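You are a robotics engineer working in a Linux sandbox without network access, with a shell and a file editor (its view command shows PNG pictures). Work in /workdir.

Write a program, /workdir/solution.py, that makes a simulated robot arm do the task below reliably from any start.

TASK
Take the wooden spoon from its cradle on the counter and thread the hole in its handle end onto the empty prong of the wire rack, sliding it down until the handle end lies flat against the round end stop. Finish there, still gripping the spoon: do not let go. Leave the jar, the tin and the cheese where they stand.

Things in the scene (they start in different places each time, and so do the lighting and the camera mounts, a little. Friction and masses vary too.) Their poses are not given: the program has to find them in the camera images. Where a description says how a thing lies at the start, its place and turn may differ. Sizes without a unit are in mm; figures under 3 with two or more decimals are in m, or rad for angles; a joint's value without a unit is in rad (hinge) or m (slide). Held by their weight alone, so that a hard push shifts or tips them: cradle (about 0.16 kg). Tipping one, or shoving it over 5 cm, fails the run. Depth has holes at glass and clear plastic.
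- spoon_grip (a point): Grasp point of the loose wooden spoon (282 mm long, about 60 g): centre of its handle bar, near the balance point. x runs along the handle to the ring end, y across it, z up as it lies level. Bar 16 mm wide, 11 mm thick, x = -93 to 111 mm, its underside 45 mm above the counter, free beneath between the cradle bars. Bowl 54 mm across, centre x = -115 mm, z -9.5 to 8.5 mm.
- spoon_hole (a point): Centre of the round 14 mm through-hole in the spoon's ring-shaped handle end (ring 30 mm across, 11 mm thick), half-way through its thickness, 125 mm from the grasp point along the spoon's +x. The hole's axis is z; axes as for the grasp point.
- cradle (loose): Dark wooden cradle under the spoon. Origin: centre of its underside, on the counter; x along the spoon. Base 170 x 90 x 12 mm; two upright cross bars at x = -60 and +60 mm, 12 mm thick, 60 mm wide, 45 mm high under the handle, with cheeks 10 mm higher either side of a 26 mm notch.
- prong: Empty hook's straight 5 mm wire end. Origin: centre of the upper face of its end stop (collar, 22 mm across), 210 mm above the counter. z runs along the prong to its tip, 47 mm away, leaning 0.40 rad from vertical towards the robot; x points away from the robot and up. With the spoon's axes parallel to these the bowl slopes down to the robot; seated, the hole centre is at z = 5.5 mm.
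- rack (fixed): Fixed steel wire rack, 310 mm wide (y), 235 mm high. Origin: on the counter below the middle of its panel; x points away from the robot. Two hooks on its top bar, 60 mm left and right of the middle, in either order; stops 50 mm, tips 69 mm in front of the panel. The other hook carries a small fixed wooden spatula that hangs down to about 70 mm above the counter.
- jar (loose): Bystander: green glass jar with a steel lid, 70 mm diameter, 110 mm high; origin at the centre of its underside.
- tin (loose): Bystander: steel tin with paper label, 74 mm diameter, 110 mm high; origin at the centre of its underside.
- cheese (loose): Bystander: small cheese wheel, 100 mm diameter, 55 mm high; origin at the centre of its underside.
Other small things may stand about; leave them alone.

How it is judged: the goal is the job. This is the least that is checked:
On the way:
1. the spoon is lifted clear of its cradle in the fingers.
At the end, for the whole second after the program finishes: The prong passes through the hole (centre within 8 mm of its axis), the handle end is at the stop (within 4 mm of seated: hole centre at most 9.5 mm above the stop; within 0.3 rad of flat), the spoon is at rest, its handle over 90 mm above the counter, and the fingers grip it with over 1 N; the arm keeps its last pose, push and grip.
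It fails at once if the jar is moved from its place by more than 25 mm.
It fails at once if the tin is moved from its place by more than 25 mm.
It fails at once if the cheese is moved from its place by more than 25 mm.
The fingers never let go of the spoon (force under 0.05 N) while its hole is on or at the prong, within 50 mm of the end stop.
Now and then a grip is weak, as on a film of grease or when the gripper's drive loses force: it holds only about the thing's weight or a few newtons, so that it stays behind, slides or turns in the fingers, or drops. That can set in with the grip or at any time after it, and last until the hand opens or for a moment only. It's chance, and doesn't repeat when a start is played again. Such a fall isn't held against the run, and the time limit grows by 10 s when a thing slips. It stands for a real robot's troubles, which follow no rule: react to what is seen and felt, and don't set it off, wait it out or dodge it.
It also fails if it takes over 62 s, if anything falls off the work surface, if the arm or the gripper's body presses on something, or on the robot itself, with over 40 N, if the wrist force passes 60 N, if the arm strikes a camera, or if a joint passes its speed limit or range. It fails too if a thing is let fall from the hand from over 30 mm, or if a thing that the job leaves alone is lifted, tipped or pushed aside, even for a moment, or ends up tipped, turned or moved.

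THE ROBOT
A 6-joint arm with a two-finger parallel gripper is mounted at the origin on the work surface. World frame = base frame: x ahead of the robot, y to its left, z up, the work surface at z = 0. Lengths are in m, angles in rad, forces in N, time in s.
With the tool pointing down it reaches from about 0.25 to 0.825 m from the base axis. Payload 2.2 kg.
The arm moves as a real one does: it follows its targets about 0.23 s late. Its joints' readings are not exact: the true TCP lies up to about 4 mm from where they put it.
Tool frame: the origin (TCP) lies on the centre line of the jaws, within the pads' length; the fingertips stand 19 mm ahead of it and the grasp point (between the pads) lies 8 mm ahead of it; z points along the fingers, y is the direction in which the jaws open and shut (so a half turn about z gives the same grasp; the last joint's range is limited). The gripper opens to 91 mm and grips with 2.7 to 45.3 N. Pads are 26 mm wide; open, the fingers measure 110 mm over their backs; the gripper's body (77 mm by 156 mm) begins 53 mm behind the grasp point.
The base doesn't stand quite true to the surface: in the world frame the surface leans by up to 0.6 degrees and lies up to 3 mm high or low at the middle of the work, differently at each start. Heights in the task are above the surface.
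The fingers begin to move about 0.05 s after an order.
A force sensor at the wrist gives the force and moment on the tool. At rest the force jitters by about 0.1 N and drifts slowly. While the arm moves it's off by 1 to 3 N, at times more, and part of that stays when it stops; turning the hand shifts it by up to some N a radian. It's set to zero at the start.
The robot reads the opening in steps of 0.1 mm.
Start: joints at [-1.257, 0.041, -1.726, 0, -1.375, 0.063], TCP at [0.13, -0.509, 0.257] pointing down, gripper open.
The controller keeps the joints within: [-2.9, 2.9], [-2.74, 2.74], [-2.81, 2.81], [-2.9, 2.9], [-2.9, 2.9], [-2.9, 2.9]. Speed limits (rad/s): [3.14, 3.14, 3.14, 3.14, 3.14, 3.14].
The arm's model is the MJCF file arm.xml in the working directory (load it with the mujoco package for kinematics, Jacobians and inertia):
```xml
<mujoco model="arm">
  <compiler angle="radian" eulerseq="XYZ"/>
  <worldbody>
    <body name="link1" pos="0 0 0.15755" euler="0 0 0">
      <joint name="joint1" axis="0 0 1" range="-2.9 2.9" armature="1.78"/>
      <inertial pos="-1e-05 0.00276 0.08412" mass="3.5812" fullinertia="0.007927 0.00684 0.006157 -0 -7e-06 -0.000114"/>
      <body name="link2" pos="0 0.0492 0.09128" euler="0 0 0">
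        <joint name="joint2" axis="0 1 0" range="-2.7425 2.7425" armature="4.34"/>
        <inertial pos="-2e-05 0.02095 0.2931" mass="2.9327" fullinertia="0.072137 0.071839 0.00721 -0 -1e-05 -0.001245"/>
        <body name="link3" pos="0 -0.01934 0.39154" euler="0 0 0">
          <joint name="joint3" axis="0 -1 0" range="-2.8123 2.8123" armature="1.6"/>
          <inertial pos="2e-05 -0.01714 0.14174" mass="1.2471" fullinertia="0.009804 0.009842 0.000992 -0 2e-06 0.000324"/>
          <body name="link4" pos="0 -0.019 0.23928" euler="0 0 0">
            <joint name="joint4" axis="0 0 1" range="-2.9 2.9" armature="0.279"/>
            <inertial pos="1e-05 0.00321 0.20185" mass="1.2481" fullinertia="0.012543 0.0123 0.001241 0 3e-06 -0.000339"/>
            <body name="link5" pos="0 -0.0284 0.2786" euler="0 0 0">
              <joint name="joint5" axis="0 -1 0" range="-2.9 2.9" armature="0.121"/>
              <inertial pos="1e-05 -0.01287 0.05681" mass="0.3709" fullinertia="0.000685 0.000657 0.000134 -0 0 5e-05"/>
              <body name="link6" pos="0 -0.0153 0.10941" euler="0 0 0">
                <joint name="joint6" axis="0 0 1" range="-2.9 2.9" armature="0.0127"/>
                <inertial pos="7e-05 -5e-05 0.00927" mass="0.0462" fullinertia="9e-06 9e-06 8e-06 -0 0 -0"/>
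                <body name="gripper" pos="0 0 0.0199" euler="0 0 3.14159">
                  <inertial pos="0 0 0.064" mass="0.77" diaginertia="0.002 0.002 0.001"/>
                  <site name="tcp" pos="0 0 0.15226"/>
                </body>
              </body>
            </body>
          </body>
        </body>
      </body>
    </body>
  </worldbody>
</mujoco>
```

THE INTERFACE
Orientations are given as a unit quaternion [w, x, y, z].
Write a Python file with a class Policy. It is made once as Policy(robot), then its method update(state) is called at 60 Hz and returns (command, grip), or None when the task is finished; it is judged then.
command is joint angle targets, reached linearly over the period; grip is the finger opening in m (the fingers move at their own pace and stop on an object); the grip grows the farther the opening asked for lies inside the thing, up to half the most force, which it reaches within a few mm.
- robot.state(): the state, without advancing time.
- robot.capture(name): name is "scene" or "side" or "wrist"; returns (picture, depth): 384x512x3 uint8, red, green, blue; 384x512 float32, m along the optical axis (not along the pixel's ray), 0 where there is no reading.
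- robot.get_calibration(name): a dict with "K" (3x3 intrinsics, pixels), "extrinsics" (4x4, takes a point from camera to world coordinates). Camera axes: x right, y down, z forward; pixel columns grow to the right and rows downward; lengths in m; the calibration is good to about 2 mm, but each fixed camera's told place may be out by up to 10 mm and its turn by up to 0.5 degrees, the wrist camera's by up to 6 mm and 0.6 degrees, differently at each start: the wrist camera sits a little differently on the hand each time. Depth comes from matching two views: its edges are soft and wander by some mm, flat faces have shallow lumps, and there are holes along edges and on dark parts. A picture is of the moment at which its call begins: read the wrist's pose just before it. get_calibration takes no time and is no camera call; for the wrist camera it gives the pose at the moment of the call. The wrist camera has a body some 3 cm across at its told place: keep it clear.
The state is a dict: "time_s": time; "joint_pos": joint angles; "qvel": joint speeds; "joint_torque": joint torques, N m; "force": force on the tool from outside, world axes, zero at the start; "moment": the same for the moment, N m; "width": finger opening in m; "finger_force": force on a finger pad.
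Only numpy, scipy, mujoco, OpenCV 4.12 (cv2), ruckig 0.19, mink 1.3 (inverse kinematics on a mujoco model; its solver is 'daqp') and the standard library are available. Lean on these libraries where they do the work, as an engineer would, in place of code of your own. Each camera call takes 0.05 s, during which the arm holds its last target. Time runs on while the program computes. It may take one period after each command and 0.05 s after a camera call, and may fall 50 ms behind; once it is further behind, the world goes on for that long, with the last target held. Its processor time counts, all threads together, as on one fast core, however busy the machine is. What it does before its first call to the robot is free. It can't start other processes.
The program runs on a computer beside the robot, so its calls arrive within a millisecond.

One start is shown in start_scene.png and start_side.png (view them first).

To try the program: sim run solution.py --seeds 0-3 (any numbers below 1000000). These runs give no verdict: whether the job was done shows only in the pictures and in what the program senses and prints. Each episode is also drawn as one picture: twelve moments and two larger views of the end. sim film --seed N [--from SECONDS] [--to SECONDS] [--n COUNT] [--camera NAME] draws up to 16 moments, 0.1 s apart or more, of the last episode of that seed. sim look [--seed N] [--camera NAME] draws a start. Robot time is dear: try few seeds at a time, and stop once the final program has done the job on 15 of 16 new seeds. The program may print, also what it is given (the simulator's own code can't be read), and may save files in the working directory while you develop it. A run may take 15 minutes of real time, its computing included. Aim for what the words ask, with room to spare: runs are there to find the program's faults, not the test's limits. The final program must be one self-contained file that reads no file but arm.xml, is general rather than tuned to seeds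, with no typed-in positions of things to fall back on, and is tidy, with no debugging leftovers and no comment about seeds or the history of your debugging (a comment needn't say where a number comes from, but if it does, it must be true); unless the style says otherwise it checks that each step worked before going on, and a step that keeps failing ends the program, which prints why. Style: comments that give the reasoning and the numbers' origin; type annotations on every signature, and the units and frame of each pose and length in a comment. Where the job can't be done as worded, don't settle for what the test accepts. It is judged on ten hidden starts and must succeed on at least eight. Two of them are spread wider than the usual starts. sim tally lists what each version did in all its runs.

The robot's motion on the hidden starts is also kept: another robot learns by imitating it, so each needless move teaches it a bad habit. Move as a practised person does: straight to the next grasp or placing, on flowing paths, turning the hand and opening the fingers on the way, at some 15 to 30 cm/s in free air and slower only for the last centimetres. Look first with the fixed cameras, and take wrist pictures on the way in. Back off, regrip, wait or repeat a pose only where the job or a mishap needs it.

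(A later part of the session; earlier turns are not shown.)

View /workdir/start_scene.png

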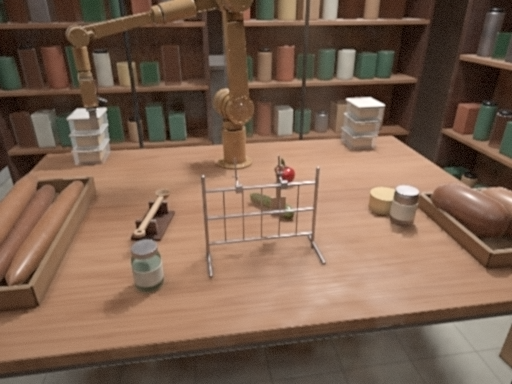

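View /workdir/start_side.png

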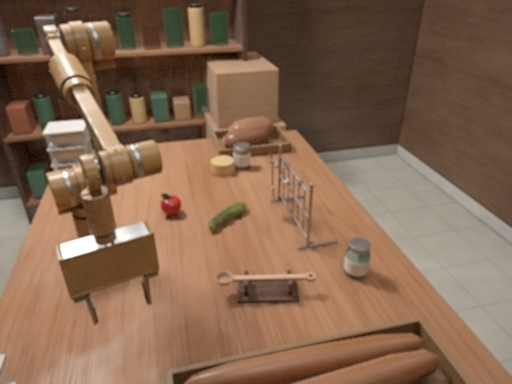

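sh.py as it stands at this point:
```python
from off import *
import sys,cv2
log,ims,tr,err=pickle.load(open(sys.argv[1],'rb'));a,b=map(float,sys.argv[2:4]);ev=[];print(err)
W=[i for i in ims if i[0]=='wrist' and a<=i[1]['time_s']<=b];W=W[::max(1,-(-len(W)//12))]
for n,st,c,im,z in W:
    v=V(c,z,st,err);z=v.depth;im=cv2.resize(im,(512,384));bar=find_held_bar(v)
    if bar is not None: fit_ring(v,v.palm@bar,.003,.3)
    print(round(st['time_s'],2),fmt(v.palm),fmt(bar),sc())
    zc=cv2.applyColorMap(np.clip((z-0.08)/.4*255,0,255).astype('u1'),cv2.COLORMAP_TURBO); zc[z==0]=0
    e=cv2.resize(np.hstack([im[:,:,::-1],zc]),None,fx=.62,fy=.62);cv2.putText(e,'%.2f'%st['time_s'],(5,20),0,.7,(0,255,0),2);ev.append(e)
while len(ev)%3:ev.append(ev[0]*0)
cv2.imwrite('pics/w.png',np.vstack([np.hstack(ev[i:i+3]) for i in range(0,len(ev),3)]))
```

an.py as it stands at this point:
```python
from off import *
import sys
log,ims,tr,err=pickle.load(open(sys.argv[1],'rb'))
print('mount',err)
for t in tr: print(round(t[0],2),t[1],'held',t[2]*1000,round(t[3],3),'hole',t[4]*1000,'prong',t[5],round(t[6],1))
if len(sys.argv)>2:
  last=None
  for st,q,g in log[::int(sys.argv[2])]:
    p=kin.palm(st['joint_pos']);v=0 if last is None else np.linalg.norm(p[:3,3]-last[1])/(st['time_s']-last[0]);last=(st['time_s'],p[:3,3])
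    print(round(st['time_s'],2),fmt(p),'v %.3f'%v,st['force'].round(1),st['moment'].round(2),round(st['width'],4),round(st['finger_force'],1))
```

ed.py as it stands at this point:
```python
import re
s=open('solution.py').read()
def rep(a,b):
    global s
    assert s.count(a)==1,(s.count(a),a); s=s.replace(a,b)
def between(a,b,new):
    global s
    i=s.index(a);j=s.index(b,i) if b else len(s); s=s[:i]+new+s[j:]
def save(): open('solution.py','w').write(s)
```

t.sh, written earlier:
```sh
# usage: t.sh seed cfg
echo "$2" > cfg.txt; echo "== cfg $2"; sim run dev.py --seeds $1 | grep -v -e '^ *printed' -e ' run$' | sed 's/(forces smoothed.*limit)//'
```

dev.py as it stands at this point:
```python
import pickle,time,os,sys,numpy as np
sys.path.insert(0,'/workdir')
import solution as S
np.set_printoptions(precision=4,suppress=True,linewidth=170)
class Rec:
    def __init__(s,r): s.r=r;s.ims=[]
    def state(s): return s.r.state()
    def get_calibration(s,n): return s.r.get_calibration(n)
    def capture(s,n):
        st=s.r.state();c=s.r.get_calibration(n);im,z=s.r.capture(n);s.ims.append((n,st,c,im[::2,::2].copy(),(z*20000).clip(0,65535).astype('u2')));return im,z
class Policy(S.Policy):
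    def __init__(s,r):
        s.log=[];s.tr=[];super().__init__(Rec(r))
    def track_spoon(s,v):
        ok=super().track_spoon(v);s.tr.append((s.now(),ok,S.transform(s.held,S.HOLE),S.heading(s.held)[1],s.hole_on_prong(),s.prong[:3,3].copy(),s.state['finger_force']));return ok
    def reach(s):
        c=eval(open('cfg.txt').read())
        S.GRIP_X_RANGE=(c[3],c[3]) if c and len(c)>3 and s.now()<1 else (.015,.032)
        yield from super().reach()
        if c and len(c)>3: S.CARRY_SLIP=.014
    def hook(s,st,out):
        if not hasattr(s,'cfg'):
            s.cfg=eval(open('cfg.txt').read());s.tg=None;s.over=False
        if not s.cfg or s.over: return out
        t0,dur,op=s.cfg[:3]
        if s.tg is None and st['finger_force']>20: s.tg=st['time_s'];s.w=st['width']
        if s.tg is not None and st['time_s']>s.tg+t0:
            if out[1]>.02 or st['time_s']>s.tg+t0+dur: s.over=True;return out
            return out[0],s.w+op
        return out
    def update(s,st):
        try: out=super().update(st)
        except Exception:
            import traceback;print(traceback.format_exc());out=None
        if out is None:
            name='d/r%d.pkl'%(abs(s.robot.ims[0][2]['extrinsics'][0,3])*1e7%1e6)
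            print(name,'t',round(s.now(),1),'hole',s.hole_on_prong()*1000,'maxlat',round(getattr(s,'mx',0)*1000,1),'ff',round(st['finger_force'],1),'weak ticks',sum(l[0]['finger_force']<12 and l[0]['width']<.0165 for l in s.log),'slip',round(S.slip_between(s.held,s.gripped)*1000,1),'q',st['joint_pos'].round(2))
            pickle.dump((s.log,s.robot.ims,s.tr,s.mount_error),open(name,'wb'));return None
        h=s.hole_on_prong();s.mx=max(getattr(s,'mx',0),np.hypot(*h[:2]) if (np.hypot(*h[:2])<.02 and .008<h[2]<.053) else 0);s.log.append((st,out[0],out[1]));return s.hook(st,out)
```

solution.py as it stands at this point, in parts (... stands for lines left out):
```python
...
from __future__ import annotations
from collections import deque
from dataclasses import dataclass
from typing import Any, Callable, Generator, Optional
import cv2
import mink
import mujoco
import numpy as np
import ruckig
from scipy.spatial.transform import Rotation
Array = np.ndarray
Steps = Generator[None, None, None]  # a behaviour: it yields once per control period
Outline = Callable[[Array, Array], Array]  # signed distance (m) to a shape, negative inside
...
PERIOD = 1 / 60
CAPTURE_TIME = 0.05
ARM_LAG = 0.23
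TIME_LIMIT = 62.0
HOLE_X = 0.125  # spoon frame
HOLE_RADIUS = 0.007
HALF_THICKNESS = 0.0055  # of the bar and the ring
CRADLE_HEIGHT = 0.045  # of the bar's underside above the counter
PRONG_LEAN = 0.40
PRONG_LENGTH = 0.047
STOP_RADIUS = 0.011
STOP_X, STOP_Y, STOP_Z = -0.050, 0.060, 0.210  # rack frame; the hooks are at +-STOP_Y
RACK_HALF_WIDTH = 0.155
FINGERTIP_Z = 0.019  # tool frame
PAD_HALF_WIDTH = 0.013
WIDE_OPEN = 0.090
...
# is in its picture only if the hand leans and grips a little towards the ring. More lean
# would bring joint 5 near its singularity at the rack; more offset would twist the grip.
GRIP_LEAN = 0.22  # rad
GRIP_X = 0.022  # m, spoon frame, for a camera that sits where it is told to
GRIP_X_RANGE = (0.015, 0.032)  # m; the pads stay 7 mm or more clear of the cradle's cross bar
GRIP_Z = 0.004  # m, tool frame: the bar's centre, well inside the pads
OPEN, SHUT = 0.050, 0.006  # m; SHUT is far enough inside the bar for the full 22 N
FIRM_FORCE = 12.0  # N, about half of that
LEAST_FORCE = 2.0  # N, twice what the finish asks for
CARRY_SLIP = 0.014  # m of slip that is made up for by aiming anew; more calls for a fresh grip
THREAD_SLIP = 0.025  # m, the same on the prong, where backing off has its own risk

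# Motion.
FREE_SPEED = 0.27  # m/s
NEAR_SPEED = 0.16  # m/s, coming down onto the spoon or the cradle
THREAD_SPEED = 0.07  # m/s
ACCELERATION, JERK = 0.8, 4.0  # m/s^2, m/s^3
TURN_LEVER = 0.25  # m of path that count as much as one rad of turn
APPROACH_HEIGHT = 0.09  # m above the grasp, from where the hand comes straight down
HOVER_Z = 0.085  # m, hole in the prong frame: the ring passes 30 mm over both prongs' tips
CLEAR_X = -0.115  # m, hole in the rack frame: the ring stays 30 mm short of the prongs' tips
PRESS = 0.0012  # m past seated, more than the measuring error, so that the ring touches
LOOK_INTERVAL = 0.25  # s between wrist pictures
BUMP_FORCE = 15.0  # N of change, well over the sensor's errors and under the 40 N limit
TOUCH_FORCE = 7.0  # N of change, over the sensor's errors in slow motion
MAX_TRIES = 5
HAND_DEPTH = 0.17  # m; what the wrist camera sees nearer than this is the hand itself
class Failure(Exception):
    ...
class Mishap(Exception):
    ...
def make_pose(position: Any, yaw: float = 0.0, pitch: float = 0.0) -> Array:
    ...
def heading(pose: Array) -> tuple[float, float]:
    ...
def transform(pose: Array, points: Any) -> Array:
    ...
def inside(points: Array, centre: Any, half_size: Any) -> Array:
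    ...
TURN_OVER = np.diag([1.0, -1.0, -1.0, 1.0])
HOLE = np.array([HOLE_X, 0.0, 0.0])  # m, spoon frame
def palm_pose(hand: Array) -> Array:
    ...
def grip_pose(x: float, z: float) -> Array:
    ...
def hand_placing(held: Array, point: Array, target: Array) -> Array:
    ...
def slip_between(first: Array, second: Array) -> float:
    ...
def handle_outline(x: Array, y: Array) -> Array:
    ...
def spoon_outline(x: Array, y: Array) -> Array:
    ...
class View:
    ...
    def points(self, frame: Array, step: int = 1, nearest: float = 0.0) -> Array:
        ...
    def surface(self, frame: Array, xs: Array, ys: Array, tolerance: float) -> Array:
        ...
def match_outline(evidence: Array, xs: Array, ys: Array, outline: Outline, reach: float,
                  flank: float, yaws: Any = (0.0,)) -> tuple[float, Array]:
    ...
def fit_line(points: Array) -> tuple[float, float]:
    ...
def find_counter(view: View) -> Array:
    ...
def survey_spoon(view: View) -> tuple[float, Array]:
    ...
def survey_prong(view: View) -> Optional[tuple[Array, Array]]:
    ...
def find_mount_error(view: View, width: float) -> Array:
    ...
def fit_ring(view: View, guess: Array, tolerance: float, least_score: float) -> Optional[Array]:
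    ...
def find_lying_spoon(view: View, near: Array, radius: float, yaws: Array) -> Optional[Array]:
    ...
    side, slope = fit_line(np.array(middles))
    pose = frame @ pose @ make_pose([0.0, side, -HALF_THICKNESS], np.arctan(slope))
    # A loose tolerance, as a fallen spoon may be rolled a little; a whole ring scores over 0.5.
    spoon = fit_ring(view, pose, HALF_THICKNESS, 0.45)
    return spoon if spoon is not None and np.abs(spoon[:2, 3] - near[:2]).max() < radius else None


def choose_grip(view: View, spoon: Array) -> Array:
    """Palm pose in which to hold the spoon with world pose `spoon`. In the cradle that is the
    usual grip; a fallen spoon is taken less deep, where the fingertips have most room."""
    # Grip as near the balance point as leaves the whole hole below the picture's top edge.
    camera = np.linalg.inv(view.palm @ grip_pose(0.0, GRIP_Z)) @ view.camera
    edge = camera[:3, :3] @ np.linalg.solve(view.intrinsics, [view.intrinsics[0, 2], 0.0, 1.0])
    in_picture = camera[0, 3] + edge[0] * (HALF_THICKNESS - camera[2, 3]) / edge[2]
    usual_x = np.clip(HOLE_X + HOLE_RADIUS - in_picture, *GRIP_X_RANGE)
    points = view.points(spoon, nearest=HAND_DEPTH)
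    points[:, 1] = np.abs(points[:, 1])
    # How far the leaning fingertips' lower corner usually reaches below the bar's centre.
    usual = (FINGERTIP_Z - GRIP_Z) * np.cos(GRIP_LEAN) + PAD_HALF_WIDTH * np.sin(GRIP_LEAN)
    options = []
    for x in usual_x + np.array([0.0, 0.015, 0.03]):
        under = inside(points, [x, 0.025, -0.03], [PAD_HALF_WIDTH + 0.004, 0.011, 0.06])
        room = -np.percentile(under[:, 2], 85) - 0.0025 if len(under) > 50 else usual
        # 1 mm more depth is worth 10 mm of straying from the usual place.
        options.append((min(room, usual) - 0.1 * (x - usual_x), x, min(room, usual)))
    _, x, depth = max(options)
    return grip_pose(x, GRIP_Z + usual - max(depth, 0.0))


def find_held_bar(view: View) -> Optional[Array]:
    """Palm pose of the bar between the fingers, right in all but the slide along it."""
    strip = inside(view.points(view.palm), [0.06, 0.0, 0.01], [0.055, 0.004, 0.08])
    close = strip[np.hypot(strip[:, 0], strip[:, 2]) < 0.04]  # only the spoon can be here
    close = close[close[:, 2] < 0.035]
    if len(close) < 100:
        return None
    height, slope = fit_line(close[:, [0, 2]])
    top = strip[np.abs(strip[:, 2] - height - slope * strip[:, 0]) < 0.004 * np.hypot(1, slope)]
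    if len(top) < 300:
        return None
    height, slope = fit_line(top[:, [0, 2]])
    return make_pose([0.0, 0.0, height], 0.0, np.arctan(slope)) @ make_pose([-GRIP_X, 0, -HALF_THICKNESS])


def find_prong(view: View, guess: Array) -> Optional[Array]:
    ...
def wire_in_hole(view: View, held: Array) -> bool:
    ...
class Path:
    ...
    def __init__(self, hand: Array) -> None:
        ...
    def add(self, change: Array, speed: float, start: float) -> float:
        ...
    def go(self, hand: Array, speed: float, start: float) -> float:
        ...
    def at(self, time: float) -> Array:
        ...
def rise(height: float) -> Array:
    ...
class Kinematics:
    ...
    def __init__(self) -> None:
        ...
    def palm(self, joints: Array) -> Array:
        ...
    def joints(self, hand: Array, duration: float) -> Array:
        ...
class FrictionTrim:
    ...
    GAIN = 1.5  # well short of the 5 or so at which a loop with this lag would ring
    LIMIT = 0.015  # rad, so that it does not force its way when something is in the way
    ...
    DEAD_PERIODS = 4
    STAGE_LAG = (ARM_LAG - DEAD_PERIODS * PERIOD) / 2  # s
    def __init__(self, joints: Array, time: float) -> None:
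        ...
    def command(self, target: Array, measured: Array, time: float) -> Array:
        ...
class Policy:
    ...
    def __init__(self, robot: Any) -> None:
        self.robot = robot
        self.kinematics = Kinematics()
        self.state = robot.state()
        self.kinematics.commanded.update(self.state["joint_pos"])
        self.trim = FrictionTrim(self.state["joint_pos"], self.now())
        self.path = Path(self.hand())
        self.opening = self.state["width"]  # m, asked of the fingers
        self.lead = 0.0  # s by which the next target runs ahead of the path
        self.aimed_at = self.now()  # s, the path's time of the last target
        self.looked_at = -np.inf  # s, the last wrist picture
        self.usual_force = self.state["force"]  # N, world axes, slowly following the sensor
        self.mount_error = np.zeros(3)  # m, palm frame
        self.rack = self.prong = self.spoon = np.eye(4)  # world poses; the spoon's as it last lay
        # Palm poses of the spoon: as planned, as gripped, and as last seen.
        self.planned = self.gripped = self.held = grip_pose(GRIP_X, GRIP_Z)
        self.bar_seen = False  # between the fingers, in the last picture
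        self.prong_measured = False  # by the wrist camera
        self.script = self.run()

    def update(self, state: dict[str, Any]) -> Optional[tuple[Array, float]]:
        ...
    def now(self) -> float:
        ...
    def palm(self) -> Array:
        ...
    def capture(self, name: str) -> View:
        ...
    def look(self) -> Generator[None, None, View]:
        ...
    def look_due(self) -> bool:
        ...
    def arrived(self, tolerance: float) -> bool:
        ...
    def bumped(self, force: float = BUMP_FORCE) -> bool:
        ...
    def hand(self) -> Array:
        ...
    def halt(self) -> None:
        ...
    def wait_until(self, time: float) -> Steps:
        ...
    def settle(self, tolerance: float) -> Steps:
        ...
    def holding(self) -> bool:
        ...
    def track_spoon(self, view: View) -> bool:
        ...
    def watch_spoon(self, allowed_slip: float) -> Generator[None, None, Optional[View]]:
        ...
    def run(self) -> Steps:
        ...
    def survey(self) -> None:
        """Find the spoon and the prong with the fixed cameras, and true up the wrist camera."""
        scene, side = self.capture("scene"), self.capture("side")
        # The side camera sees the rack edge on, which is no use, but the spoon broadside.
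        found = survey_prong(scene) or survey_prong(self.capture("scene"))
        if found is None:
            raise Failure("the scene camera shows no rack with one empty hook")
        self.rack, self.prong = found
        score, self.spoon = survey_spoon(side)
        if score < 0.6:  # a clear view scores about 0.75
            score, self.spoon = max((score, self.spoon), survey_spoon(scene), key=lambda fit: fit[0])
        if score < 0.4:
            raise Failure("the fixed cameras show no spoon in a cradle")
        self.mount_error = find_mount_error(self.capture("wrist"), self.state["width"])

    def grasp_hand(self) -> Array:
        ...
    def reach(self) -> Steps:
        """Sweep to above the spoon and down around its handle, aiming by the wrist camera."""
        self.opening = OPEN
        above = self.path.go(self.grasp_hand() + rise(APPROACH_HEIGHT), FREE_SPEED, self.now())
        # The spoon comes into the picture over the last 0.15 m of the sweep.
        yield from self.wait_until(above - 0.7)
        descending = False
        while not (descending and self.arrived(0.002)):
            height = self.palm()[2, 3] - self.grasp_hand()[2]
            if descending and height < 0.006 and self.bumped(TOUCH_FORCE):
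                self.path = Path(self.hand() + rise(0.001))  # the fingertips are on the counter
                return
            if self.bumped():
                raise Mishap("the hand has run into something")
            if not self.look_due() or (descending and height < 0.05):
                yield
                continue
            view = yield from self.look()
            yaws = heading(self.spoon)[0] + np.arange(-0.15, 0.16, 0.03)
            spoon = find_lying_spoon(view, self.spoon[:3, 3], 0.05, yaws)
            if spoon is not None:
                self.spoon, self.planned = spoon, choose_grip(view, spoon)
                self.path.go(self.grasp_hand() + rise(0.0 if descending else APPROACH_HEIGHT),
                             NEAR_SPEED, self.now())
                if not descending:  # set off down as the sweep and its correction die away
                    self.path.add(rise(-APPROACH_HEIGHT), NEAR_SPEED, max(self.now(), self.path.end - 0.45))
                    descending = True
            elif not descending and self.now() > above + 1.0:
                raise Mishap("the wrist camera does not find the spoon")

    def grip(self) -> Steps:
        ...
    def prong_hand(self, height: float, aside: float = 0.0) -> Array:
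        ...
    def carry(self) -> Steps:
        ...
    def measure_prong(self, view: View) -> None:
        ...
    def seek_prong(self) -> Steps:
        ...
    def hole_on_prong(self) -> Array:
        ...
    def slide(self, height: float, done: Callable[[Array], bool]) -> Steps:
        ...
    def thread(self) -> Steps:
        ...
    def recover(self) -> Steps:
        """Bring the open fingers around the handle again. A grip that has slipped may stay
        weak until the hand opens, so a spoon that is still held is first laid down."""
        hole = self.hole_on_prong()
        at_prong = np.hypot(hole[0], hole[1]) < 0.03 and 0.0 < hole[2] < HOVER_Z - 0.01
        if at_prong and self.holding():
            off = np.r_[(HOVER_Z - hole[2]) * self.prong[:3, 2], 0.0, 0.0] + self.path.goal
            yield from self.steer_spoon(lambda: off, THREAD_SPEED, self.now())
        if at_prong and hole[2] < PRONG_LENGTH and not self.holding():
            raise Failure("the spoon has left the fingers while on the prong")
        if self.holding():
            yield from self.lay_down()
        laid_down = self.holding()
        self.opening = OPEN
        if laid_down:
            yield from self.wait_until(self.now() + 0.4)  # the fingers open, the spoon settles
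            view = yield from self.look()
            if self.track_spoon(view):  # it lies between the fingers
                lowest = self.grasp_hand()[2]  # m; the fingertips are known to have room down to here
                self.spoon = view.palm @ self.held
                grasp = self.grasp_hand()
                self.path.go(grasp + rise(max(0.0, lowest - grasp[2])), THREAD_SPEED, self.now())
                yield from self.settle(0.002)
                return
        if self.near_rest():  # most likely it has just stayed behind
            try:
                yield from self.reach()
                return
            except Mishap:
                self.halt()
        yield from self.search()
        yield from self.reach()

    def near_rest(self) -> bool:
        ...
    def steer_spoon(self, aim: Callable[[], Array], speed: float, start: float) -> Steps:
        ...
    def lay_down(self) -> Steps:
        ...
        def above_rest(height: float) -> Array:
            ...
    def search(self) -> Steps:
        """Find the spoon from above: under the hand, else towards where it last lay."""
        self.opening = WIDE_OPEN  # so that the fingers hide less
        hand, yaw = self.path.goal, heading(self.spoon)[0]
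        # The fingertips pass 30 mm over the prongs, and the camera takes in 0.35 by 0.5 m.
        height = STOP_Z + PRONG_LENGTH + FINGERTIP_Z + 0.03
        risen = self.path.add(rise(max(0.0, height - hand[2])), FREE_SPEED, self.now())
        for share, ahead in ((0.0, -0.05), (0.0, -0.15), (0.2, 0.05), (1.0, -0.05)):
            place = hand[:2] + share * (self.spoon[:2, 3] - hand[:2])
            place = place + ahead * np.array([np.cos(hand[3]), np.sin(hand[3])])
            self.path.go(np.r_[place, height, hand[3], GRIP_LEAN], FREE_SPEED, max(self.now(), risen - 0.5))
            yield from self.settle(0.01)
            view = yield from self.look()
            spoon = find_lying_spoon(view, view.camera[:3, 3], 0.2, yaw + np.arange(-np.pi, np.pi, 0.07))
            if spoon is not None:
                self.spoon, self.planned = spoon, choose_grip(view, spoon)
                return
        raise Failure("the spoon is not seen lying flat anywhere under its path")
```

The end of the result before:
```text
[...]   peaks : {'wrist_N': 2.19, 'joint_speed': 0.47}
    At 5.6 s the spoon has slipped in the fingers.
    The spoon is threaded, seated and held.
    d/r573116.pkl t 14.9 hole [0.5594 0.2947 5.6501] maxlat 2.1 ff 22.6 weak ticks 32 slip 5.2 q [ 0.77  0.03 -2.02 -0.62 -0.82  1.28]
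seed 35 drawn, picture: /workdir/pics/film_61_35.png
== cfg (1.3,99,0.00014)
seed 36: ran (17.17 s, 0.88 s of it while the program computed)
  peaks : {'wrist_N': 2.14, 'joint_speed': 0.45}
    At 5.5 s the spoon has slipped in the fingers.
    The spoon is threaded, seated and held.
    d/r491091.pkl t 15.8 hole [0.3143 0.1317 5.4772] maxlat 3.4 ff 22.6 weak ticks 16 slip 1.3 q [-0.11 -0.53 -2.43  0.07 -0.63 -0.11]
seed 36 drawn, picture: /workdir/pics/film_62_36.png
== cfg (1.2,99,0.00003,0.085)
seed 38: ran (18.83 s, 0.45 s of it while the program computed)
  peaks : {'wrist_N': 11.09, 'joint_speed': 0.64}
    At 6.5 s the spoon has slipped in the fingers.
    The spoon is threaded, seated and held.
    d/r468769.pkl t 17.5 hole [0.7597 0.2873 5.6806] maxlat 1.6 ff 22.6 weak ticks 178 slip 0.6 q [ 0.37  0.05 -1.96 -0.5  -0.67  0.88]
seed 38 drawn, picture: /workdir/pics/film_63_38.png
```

```bash
cd /workdir; python sh.py d/r535856.pkl 5.4 14; python an.py d/r535856.pkl 5 | awk '$1>7.3 && $1<9.5';  python an.py d/r468769.pkl 12 | awk '$1>4 && $1<13'; sim film --seed 38 --from 5.5 --to 13 --n 16 --camera side
```

View /workdir/pics/w.png

View /workdir/pics/part_4_38.png

```text
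[ 0.0038 -0.0054  0.0015]
6.5 [ 0.4129 -0.2391  0.3057 -0.1527  0.2627] None []
7.44 [ 0.4447 -0.2507  0.2119 -0.089   0.2169] None []
7.97 [ 0.4777 -0.2608  0.0974 -0.0332  0.2124] None []
11.07 [ 0.4366 -0.26    0.2735 -0.0336  0.2201] None []
11.62 [ 0.4674 -0.2606  0.1481 -0.0341  0.2099] None []
12.97 [ 0.4781 -0.2589  0.0245 -0.0314  0.2067] [-0.0227  0.     -0.0115  0.     -0.2225] [0.65]
13.51 [ 0.4754 -0.2565  0.0388 -0.0348  0.2022] [-0.0227  0.     -0.0116  0.     -0.2206] [0.65]
7.31 [ 0.4324 -0.2461  0.2375 -0.1103  0.2122] v 0.243 [-1.8 -0.4 -0.5] [0.02 0.14 0.01] 0.0503 0.0
7.39 [ 0.4388 -0.2481  0.2226 -0.0988  0.2129] v 0.196 [-4.   2.3  1.1] [0.06 0.19 0.03] 0.05 0.0
7.53 [ 0.4536 -0.2543  0.1892 -0.0733  0.2171] v 0.278 [-1.9  0.8 -0. ] [0.01 0.14 0.01] 0.05 0.0
7.61 [ 0.4596 -0.2561  0.1659 -0.0611  0.2106] v 0.290 [-1.3  0.7  0. ] [0.01 0.16 0.01] 0.05 0.0
7.69 [ 0.4647 -0.2572  0.1467 -0.0513  0.2067] v 0.239 [-2.9 -0.9 -0. ] [0.03 0.16 0.02] 0.05 0.0
7.88 [ 0.4747 -0.2597  0.114  -0.0369  0.2102] v 0.187 [-2.1 -0.1 -1.3] [0.03 0.18 0.02] 0.05 0.0
7.96 [ 0.4773 -0.2607  0.1007 -0.0335  0.2124] v 0.164 [-1.9 -0.2  1.4] [0.01 0.13 0.01] 0.05 0.0
8.15 [ 0.477  -0.2595  0.0624 -0.0331  0.2039] v 0.200 [-3.4 -0.2 -0. ] [0.01 0.16 0.01] 0.05 0.0
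8.23 [ 0.4773 -0.2591  0.052  -0.0333  0.2058] v 0.125 [-2.8 -0.2  0.5] [0.01 0.16 0.01] 0.05 0.0
8.32 [ 0.4785 -0.2591  0.0433 -0.033   0.2094] v 0.105 [-3.4  0.6 -0.9] [0.02 0.15 0.01] 0.05 0.0
8.4 [ 0.4786 -0.2591  0.0357 -0.0326  0.2092] v 0.092 [-2.8 -0.2 -0.9] [0.01 0.16 0.01] 0.05 0.0
8.48 [ 0.4794 -0.2597  0.0331 -0.032   0.2104] v 0.033 [-13.1   6.5  43.6] [-0.27  0.78 -0.14] 0.0499 22.1
8.57 [ 0.4797 -0.2599  0.033  -0.0311  0.2118] v 0.005 [-12.1   5.5  38.5] [-0.3   0.78 -0.15] 0.0499 19.4
8.65 [ 0.4797 -0.2599  0.033  -0.031   0.2118] v 0.000 [-12.3   5.6  38.5] [-0.29  0.79 -0.14] 0.0499 19.4
8.73 [ 0.4802 -0.2593  0.0331 -0.0304  0.2129] v 0.009 [-6.3  9.  37.4] [ 0.48 -0.36  0.17] 0.0537 18.8
8.82 [ 0.4809 -0.2588  0.0333 -0.0301  0.2144] v 0.011 [-2.6  7.8 28.1] [ 0.33 -0.77  0.25] 0.0619 14.3
8.9 [ 0.4807 -0.2587  0.0335 -0.0299  0.214 ] v 0.004 [-1.   4.6 16.6] [ 0.04 -0.66  0.19] 0.071 8.2
8.98 [ 0.4783 -0.2572  0.0345 -0.03    0.2067] v 0.036 [-3.4  0.  -1. ] [0.01 0.19 0.01] 0.0802 0.0
9.07 [ 0.4761 -0.2558  0.0398 -0.0314  0.2009] v 0.071 [-4.7 -0.7 -1.1] [0.03 0.17 0.02] 0.0879 0.0
9.15 [ 0.4765 -0.2575  0.0536 -0.0311  0.2034] v 0.166 [-4.5  0.1 -1.8] [0.03 0.2  0.01] 0.0896 0.0
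9.23 [ 0.4804 -0.2603  0.0739 -0.03    0.2137] v 0.250 [-2.   1.4 -0.8] [-0.01  0.14 -0.  ] 0.0899 0.0
9.32 [ 0.4818 -0.2606  0.0932 -0.0304  0.2165] v 0.233 [-2.6 -1.8  0. ] [0.01 0.13 0.01] 0.09 0.0
9.4 [ 0.4802 -0.2595  0.1109 -0.0314  0.2111] v 0.213 [-2.9 -0.1  0.1] [0.02 0.16 0.02] 0.09 0.0
9.48 [ 0.4788 -0.2588  0.1303 -0.0317  0.2067] v 0.234 [-2.1 -0.  -1.3] [0.02 0.17 0.  ] 0.09 0.0
4.88 True held [ 41.1353   0.     -11.9961] -0.228 hole [  -4.6019 -337.2389 -166.0988] prong [0.6648 0.1181 0.21  ] 22.6
5.15 True held [ 41.1859   0.     -11.9491] -0.224 hole [  -4.5527 -337.2157 -166.0586] prong [0.6648 0.1181 0.21  ] 22.6
5.42 True held [ 41.1645  -0.     -11.9578] -0.226 hole [   6.7599 -336.7763 -142.0711] prong [0.6648 0.1181 0.21  ] 22.6
5.68 True held [ 41.1798   0.     -11.8851] -0.225 hole [  26.3627 -337.1802  -79.5408] prong [0.6648 0.1181 0.21  ] 22.6
5.95 True held [ 40.7071  -0.     -11.7685] -0.224 hole [  18.5919 -332.9817    3.5437] prong [0.6648 0.1181 0.21  ] 22.6
6.22 True held [ 41.1842   0.     -11.894 ] -0.224 hole [   6.6886 -295.6921   69.9679] prong [0.6648 0.1181 0.21  ] 2.6
6.48 True held [38.8999 -0.     15.4974] 0.408 hole [  -5.9956 -238.7487  111.9023] prong [0.6648 0.1181 0.21  ] 2.0
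6.75 False held [38.8999 -0.     15.4974] 0.408 hole [  -8.4308 -211.3775  113.3112] prong [0.6648 0.1181 0.21  ] 2.1
7.02 False held [38.8999 -0.     15.4974] 0.408 hole [  -8.2166 -211.9496  109.699 ] prong [0.6648 0.1181 0.21  ] 2.1
7.28 False held [38.8999 -0.     15.4974] 0.408 hole [  17.1641 -232.7211  102.1726] prong [0.6648 0.1181 0.21  ] 2.1
7.55 False held [38.8999 -0.     15.4974] 0.408 hole [  56.3541 -281.0672   87.9095] prong [0.6648 0.1181 0.21  ] 2.1
7.82 False held [38.8999 -0.     15.4974] 0.408 hole [  82.3931 -325.8892   68.5655] prong [0.6648 0.1181 0.21  ] 2.1
8.08 False held [38.8999 -0.     15.4974] 0.408 hole [  80.365  -336.7893   40.0268] prong [0.6648 0.1181 0.21  ] 2.2
8.35 False held [38.8999 -0.     15.4974] 0.408 hole [  65.1168 -338.6329    0.2927] prong [0.6648 0.1181 0.21  ] 2.2
8.62 False held [38.8999 -0.     15.4974] 0.408 hole [  51.1773 -338.8935  -36.3612] prong [0.6648 0.1181 0.21  ] 2.2
8.88 False held [38.8999 -0.     15.4974] 0.408 hole [  31.044  -339.0686  -78.3286] prong [0.6648 0.1181 0.21  ] 1.9
9.15 True held [33.4541 -0.     27.2347] 0.677 hole [  21.4683 -338.6348 -104.1313] prong [0.6648 0.1181 0.21  ] 2.0
9.42 True held [38.1555  0.     15.7996] 0.434 hole [   0.5654 -338.4444 -150.9123] prong [0.6648 0.1181 0.21  ] 2.0
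9.68 True held [39.0218  0.     13.1561] 0.396 hole [  -2.1594 -339.9516 -161.9037] prong [0.6648 0.1181 0.21  ] 2.0
10.2 True held [37.3634 -2.     16.9682] 0.376 hole [  -5.522  -340.1    -164.3855] prong [0.6648 0.1181 0.21  ] 0.0
4.05 [ 0.6331 -0.2463  0.069   0.5414  0.2148] v 0.151 [ 1.9  0.3 -0.7] [-0.03  0.12 -0.  ] 0.05 0.0
4.25 [ 0.6357 -0.2472  0.0628  0.5418  0.2187] v 0.034 [0.6 1.2 0. ] [-0.01  0.11 -0.02] 0.05 0.0
4.45 [ 0.6348 -0.2468  0.0594  0.5415  0.2174] v 0.018 [1.4 1.  0.2] [-0.02  0.1  -0.02] 0.05 0.0
4.65 [ 0.6341 -0.2465  0.0581  0.5412  0.2164] v 0.007 [0.5 0.7 0.2] [-0.03  0.09 -0.02] 0.0325 0.0
4.9 [ 0.6341 -0.2465  0.0581  0.5416  0.2164] v 0.000 [0.2 0.7 0.7] [-0.02  0.08 -0.01] 0.0159 22.6
5.1 [ 0.6341 -0.2465  0.0581  0.5417  0.2164] v 0.000 [0.2 0.7 0.6] [-0.02  0.08 -0.02] 0.0159 22.6
5.35 [ 0.6344 -0.2457  0.0723  0.5388  0.2183] v 0.057 [0.2 0.8 1.3] [ 0.02  0.09 -0.02] 0.0159 22.6
5.6 [ 0.6337 -0.2463  0.1252  0.5488  0.2361] v 0.212 [ 0.4 -0.   0.4] [-0.02  0.04 -0.01] 0.0159 22.6
5.85 [ 0.6049 -0.2411  0.1892  0.5379  0.3483] v 0.282 [-0.9  1.7 -1.4] [-0.08  0.17 -0.02] 0.0159 22.6
6.1 [ 0.5715 -0.2116  0.2497  0.5013  0.4978] v 0.300 [-2.5 -2.4 -2.4] [-0.11  0.25 -0.  ] 0.0159 22.6
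6.35 [ 0.555  -0.1528  0.2732  0.3856  0.6032] v 0.262 [ 1.   1.2 -0. ] [-0.09  0.39  0.  ] 0.016 1.9
6.6 [ 0.558  -0.0915  0.2759  0.2863  0.6144] v 0.246 [-0.3  2.6 -1. ] [0.09 0.41 0.08] 0.016 2.2
6.85 [ 0.5564 -0.0899  0.273   0.2511  0.6061] v 0.015 [ 0.1  0.7 -2. ] [-0.09  0.41 -0.04] 0.016 2.1
7.1 [ 0.5617 -0.0951  0.2815  0.2862  0.467 ] v 0.045 [-0.3  1.   0. ] [-0.    0.25  0.  ] 0.016 2.1
7.35 [ 0.5793 -0.1315  0.2863  0.351   0.2179] v 0.163 [-0.6  0.7  0.2] [-0.    0.11 -0.01] 0.016 2.1
7.6 [ 0.608  -0.1905  0.2992  0.45   -0.0459] v 0.268 [ 1.4  1.3 -1.5] [ 0.02 -0.09 -0.03] 0.016 2.1
7.85 [ 0.6271 -0.2354  0.299   0.5163 -0.2838] v 0.195 [ 4.3 -0.  -0.2] [ 0.11 -0.25 -0.01] 0.016 2.1
8.1 [ 0.633  -0.2455  0.2768  0.5391 -0.3896] v 0.100 [ 2.2  0.9 -1.6] [ 0.22 -0.35 -0.02] 0.016 2.2
8.3 [ 0.6351 -0.2477  0.2472  0.5395 -0.4043] v 0.149 [ 2.4  1.3 -0.3] [ 0.23 -0.34 -0.02] 0.016 2.2
8.55 [ 0.6343 -0.2474  0.2064  0.5419 -0.411 ] v 0.163 [ 0.5  1.7 -1.2] [ 0.21 -0.32 -0.02] 0.016 2.2
8.8 [ 0.6338 -0.2477  0.1656  0.542  -0.4128] v 0.163 [-0.2  0.4 -0.6] [ 0.22 -0.3  -0.02] 0.016 2.0
9.05 [ 0.6349 -0.2473  0.1269  0.5413 -0.409 ] v 0.155 [ 0.1  2.3 -1.1] [ 0.14 -0.23 -0.02] 0.016 2.0
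9.3 [ 0.6336 -0.2468  0.0856  0.5423 -0.4113] v 0.165 [ 0.7  1.  -1.8] [ 0.16 -0.24 -0.  ] 0.016 2.0
9.55 [ 0.6347 -0.2475  0.0651  0.54   -0.4099] v 0.082 [-0.2  2.4  7.8] [-0.27 -0.26 -0.12] 0.016 2.0
9.8 [ 0.6333 -0.2477  0.0576  0.5423 -0.4133] v 0.030 [1.7 0.5 0.3] [ 0.15 -0.23 -0.02] 0.0165 0.0
10.0 [ 0.6326 -0.2465  0.0557  0.5432 -0.4126] v 0.012 [ 0.9  1.4 -0.2] [ 0.18 -0.25 -0.03] 0.0352 0.0
10.25 [ 0.6328 -0.2465  0.0564  0.5428 -0.4119] v 0.003 [ 1.   1.1 -0.5] [ 0.17 -0.25 -0.01] 0.0498 0.0
10.45 [ 0.6345 -0.2474  0.0597  0.5414 -0.4089] v 0.019 [ 0.2  1.3 -0.6] [ 0.2  -0.2  -0.05] 0.05 0.0
10.65 [ 0.6366 -0.2473  0.0603  0.5414 -0.3724] v 0.011 [ 2.   0.4 -0.8] [ 0.18 -0.25 -0.03] 0.05 0.0
10.85 [ 0.6324 -0.2477  0.0578  0.5419 -0.3299] v 0.025 [ 0.6  1.7 -0.7] [ 0.17 -0.21 -0.04] 0.05 0.0
11.05 [ 0.6352 -0.2475  0.0602  0.5416 -0.27  ] v 0.018 [ 0.2  1.1 -0.7] [ 0.13 -0.2  -0.01] 0.05 0.0
11.25 [ 0.633  -0.2476  0.0584  0.5417 -0.2177] v 0.014 [ 0.6  0.2 -0.9] [ 0.11 -0.16 -0.02] 0.05 0.0
11.45 [ 0.6347 -0.2477  0.0604  0.5416 -0.159 ] v 0.013 [ 0.8  0.5 -0.3] [ 0.09 -0.12  0.  ] 0.05 0.0
11.65 [ 0.6334 -0.2476  0.0593  0.5415 -0.105 ] v 0.008 [ 0.9  1.3 -0.1] [ 0.07 -0.09 -0.02] 0.05 0.0
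11.85 [ 0.6343 -0.2478  0.0607  0.5415 -0.0475] v 0.008 [ 0.6  1.4 -0.3] [ 0.08 -0.07 -0.03] 0.05 0.0
12.05 [ 0.6336 -0.2477  0.0602  0.5413  0.0074] v 0.004 [ 0.6  0.8 -0.4] [ 0.04 -0.03 -0.01] 0.05 0.0
12.25 [ 0.6341 -0.2479  0.0611  0.5413  0.0642] v 0.005 [0.7 0.7 0.2] [ 0.04  0.   -0.02] 0.05 0.0
12.45 [ 0.6338 -0.2478  0.061   0.541   0.1197] v 0.002 [ 0.5  0.8 -0.1] [ 0.01  0.04 -0.01] 0.05 0.0
12.65 [ 0.6338 -0.2481  0.0616  0.5401  0.1647] v 0.003 [ 1.1  0.7 -0.2] [-0.03  0.06 -0.01] 0.05 0.0
12.85 [ 0.634  -0.2479  0.0616  0.541   0.1799] v 0.002 [ 0.7  0.7 -0.2] [-0.01  0.08 -0.02] 0.0325 0.0
picture: /workdir/pics/part_4_38.png
```

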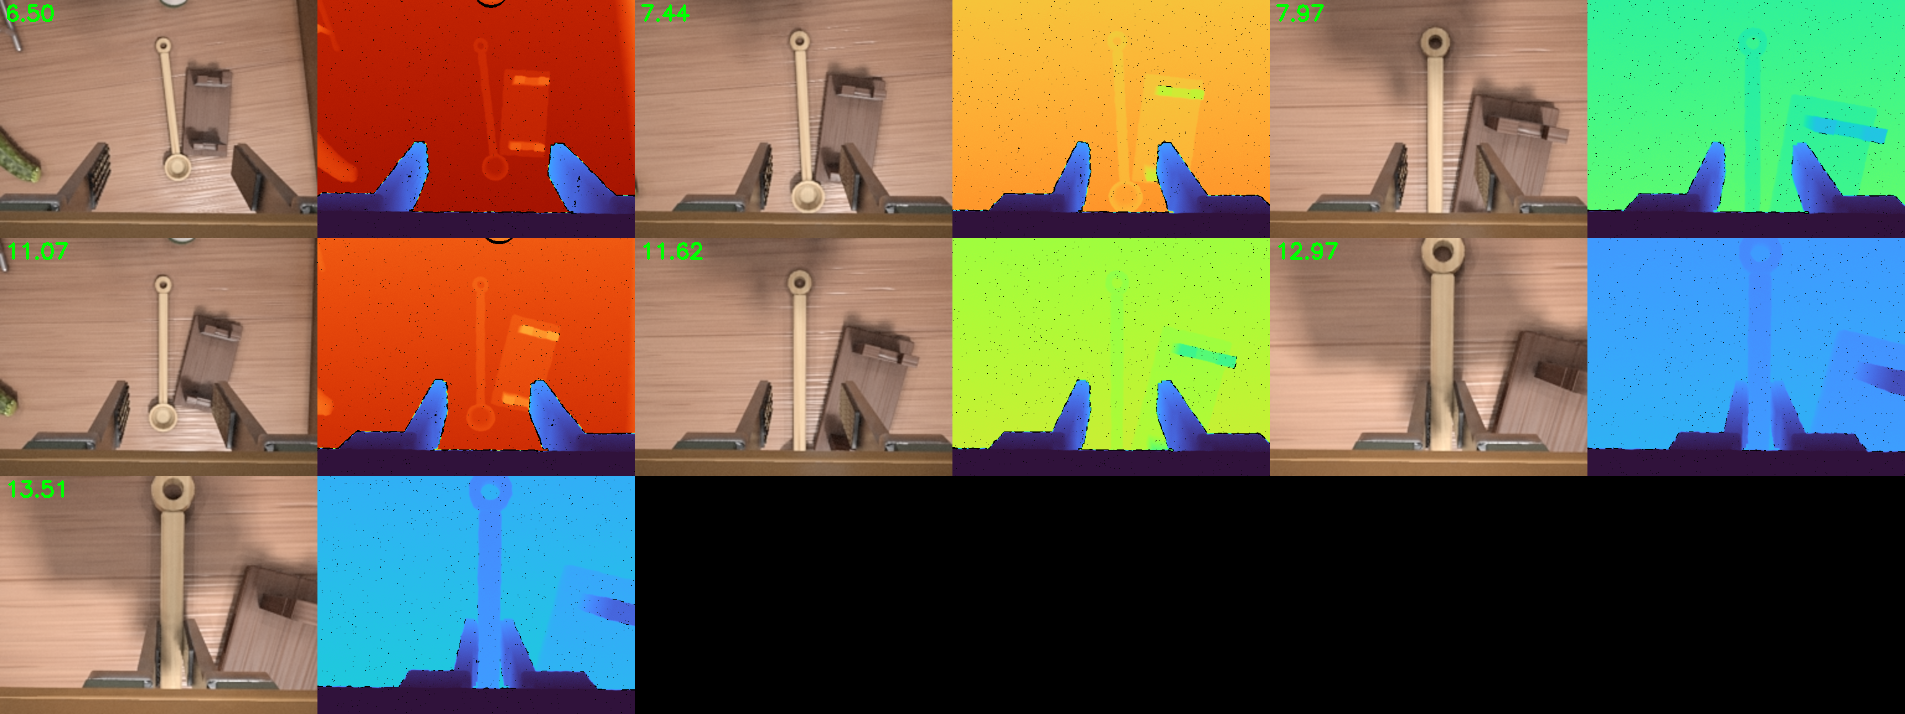

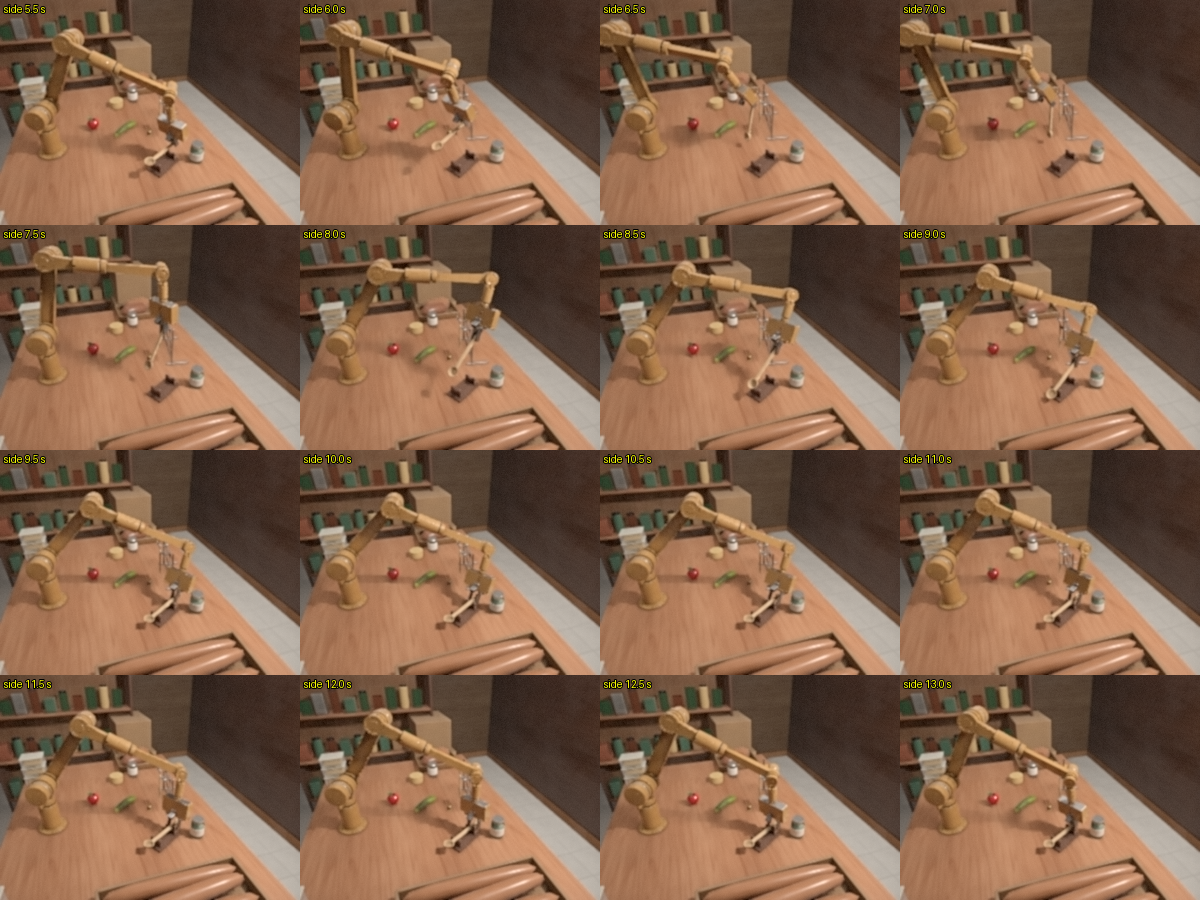

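```bash
cd /workdir; python - <<'E'
from ed import *
between("def choose_grip","def find_held_bar",'''def usual_grip_x(view: View) -> float:
    """Where (m, spoon frame) to grip: as near the balance point as leaves the whole hole
    below the top edge of this wrist camera's pictures."""
    camera = np.linalg.inv(view.palm @ grip_pose(0.0, GRIP_Z)) @ view.camera
    edge = camera[:3, :3] @ np.linalg.solve(view.intrinsics, [view.intrinsics[0, 2], 0.0, 1.0])
    in_picture = camera[0, 3] + edge[0] * (HALF_THICKNESS - camera[2, 3]) / edge[2]
    return float(np.clip(HOLE_X + HOLE_RADIUS - in_picture, *GRIP_X_RANGE))


def grip_for_fallen(view: View, spoon: Array) -> tuple[Array, float]:
    """Palm pose in which to hold the fallen spoon with world pose `spoon`, and the opening (m)
    to come down with: where along the bar the fingertips have most room, and no deeper."""
    points = view.points(spoon, nearest=HAND_DEPTH)
    points[:, 1] = np.abs(points[:, 1])
    # How far the leaning fingertips' lower corner usually reaches below the bar's centre.
    usual = (FINGERTIP_Z - GRIP_Z) * np.cos(GRIP_LEAN) + PAD_HALF_WIDTH * np.sin(GRIP_LEAN)
    options = []
    for opening in (OPEN, NARROW_OPEN):
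        for shift in (0.0, 0.015, 0.03, 0.045):
            x = usual_grip_x(view) + shift
            # From just beside the bar out to the 10 mm thick fingers' backs, plus 5 mm.
            near, far = 0.013, opening / 2 + 0.015
            under = inside(points, [x, (near + far) / 2, -0.03], [PAD_HALF_WIDTH + 0.005, (far - near) / 2, 0.06])
            depth = min(usual, -np.percentile(under[:, 2], 98) - 0.001) if len(under) > 50 else 0.0
            # A millimetre of depth is worth 15 mm of departure from the usual grip.
            options.append((depth - (shift + OPEN - opening) / 15, x, depth, opening))
    _, x, depth, opening = max(options)
    return grip_pose(x, GRIP_Z + usual - max(depth, 0.0)), opening


''')
rep("FIRM_FORCE = 12.0","NARROW_OPEN = 0.032  # m, for a fallen spoon that lies close to something\nFIRM_FORCE = 12.0")
rep('''        self.mount_error = find_mount_error(self.capture("wrist"), self.state["width"])
''','''        wrist = self.capture("wrist")
        self.mount_error = find_mount_error(wrist, self.state["width"])
        wrist.camera[:3, 3] -= wrist.palm[:3, :3] @ self.mount_error
        self.planned = grip_pose(usual_grip_x(wrist), GRIP_Z)
''')
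rep('''        self.opening = OPEN
        above''','''        self.opening = self.approach_opening
        above''')
rep('''            if spoon is not None:
                self.spoon, self.planned = spoon, choose_grip(view, spoon)
                self.path.go(''','''            # At another height it lies on something else, for which the grip was not planned.
            if spoon is not None and abs(spoon[2, 3] - self.spoon[2, 3]) < 0.02:
                self.spoon = spoon
                self.path.go(''')
rep("self.path.add(rise(-APPROACH_HEIGHT), NEAR_SPEED, max(","self.path.add(rise(-APPROACH_HEIGHT), self.approach_speed, max(")
rep("                self.spoon, self.planned = spoon, choose_grip(view, spoon)\n",'''                self.spoon = spoon
                self.planned, self.approach_opening = grip_for_fallen(view, spoon)
                self.approach_speed = THREAD_SPEED  # the fingertips now have little room
''')
rep("        self.opening = OPEN\n        if laid","        self.opening = self.approach_opening\n        if laid")
rep("        self.bar_seen = False","        self.approach_opening, self.approach_speed = OPEN, NEAR_SPEED  # m, m/s, down to the spoon\n        self.bar_seen = False")
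rep("grasp[2])), THREAD_SPEED","grasp[2])), NEAR_SPEED")
save()
s=open('dev.py').read()
i=s.index("    def reach(s)");j=s.index("    def hook")
open('dev.py','w').write(s[:i]+s[j:])
E
sh t.sh 31 "(1.1,0.3,0.004)"; sh t.sh 39 "(0.55,0.3,0.004)"; sh t.sh 40 "(0.9,99,0.0002)"; sh t.sh 41 "(2.0,99,0.0002)"; sh t.sh 42 "(3.2,99,0.00002)"
```

```text
== cfg (1.1,0.3,0.004)
seed 31: ran (16.6 s, 1.1 s of it while the program computed)
  peaks : {'wrist_N': 25.96, 'joint_speed': 0.25}
    At 5.3 s the spoon has slipped in the fingers.
    At 10.2 s the fingers have no firm hold.
    At 15.3 s the hand has run into something.
    Giving up: the hand has run into something while putting the spoon back.
    d/r535856.pkl t 15.3 hole [-150.5502 -485.9288 -156.8078] maxlat 0 ff 16.7 weak ticks 63 slip 0.0 q [-0.47  0.2  -2.03  0.1  -0.71 -0.38]
seed 31 drawn, picture: /workdir/pics/film_64_31.png
== cfg (0.55,0.3,0.004)
seed 39: ran (15.0 s, 0.58 s of it while the program computed)
  peaks : {'wrist_N': 2.35, 'joint_speed': 0.26}
    At 4.8 s the spoon has slipped in the fingers.
    The spoon is threaded, seated and held.
    d/r445867.pkl t 13.7 hole [ 0.0713 -0.1304  5.1767] maxlat 2.7 ff 22.6 weak ticks 3 slip 1.4 q [ 0.65 -0.26 -2.31 -0.58 -0.64  0.99]
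seed 39 drawn, picture: /workdir/pics/film_65_39.png
== cfg (0.9,99,0.0002)
seed 40: ran (15.47 s, 0.62 s of it while the program computed)
  peaks : {'wrist_N': 3.27, 'joint_speed': 0.25}
    At 6.0 s the spoon has slipped in the fingers.
    The spoon is threaded, seated and held.
    d/r611999.pkl t 14.1 hole [0.5537 0.0595 5.3332] maxlat 2.2 ff 22.6 weak ticks 20 slip 1.0 q [ 0.28 -0.35 -2.35 -0.45 -0.61  0.75]
seed 40 drawn, picture: /workdir/pics/film_66_40.png
== cfg (2.0,99,0.0002)
seed 41: ran (17.36 s, 0.76 s of it while the program computed)
  peaks : {'wrist_N': 2.0, 'joint_speed': 0.55}
    At 7.1 s the spoon has slipped in the fingers.
    The spoon is threaded, seated and held.
    d/r393505.pkl t 16.0 hole [0.6445 0.0257 5.3012] maxlat 1.5 ff 22.6 weak ticks 19 slip 0.4 q [ 0.23 -0.6  -2.48 -0.09 -0.64  0.15]
seed 41 drawn, picture: /workdir/pics/film_67_41.png
== cfg (3.2,99,0.00002)
seed 42: ran (10.36 s, 0.36 s of it while the program computed)
  peaks : {'wrist_N': 1.7, 'joint_speed': 0.43}
    The spoon is threaded, seated and held.
    d/r780121.pkl t 9.0 hole [-0.0284 -0.2026  5.9545] maxlat 1.5 ff 2.3 weak ticks 69 slip 2.5 q [ 0.52 -0.2  -2.25 -0.41 -0.54  0.65]
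seed 42 drawn, picture: /workdir/pics/film_68_42.png
```

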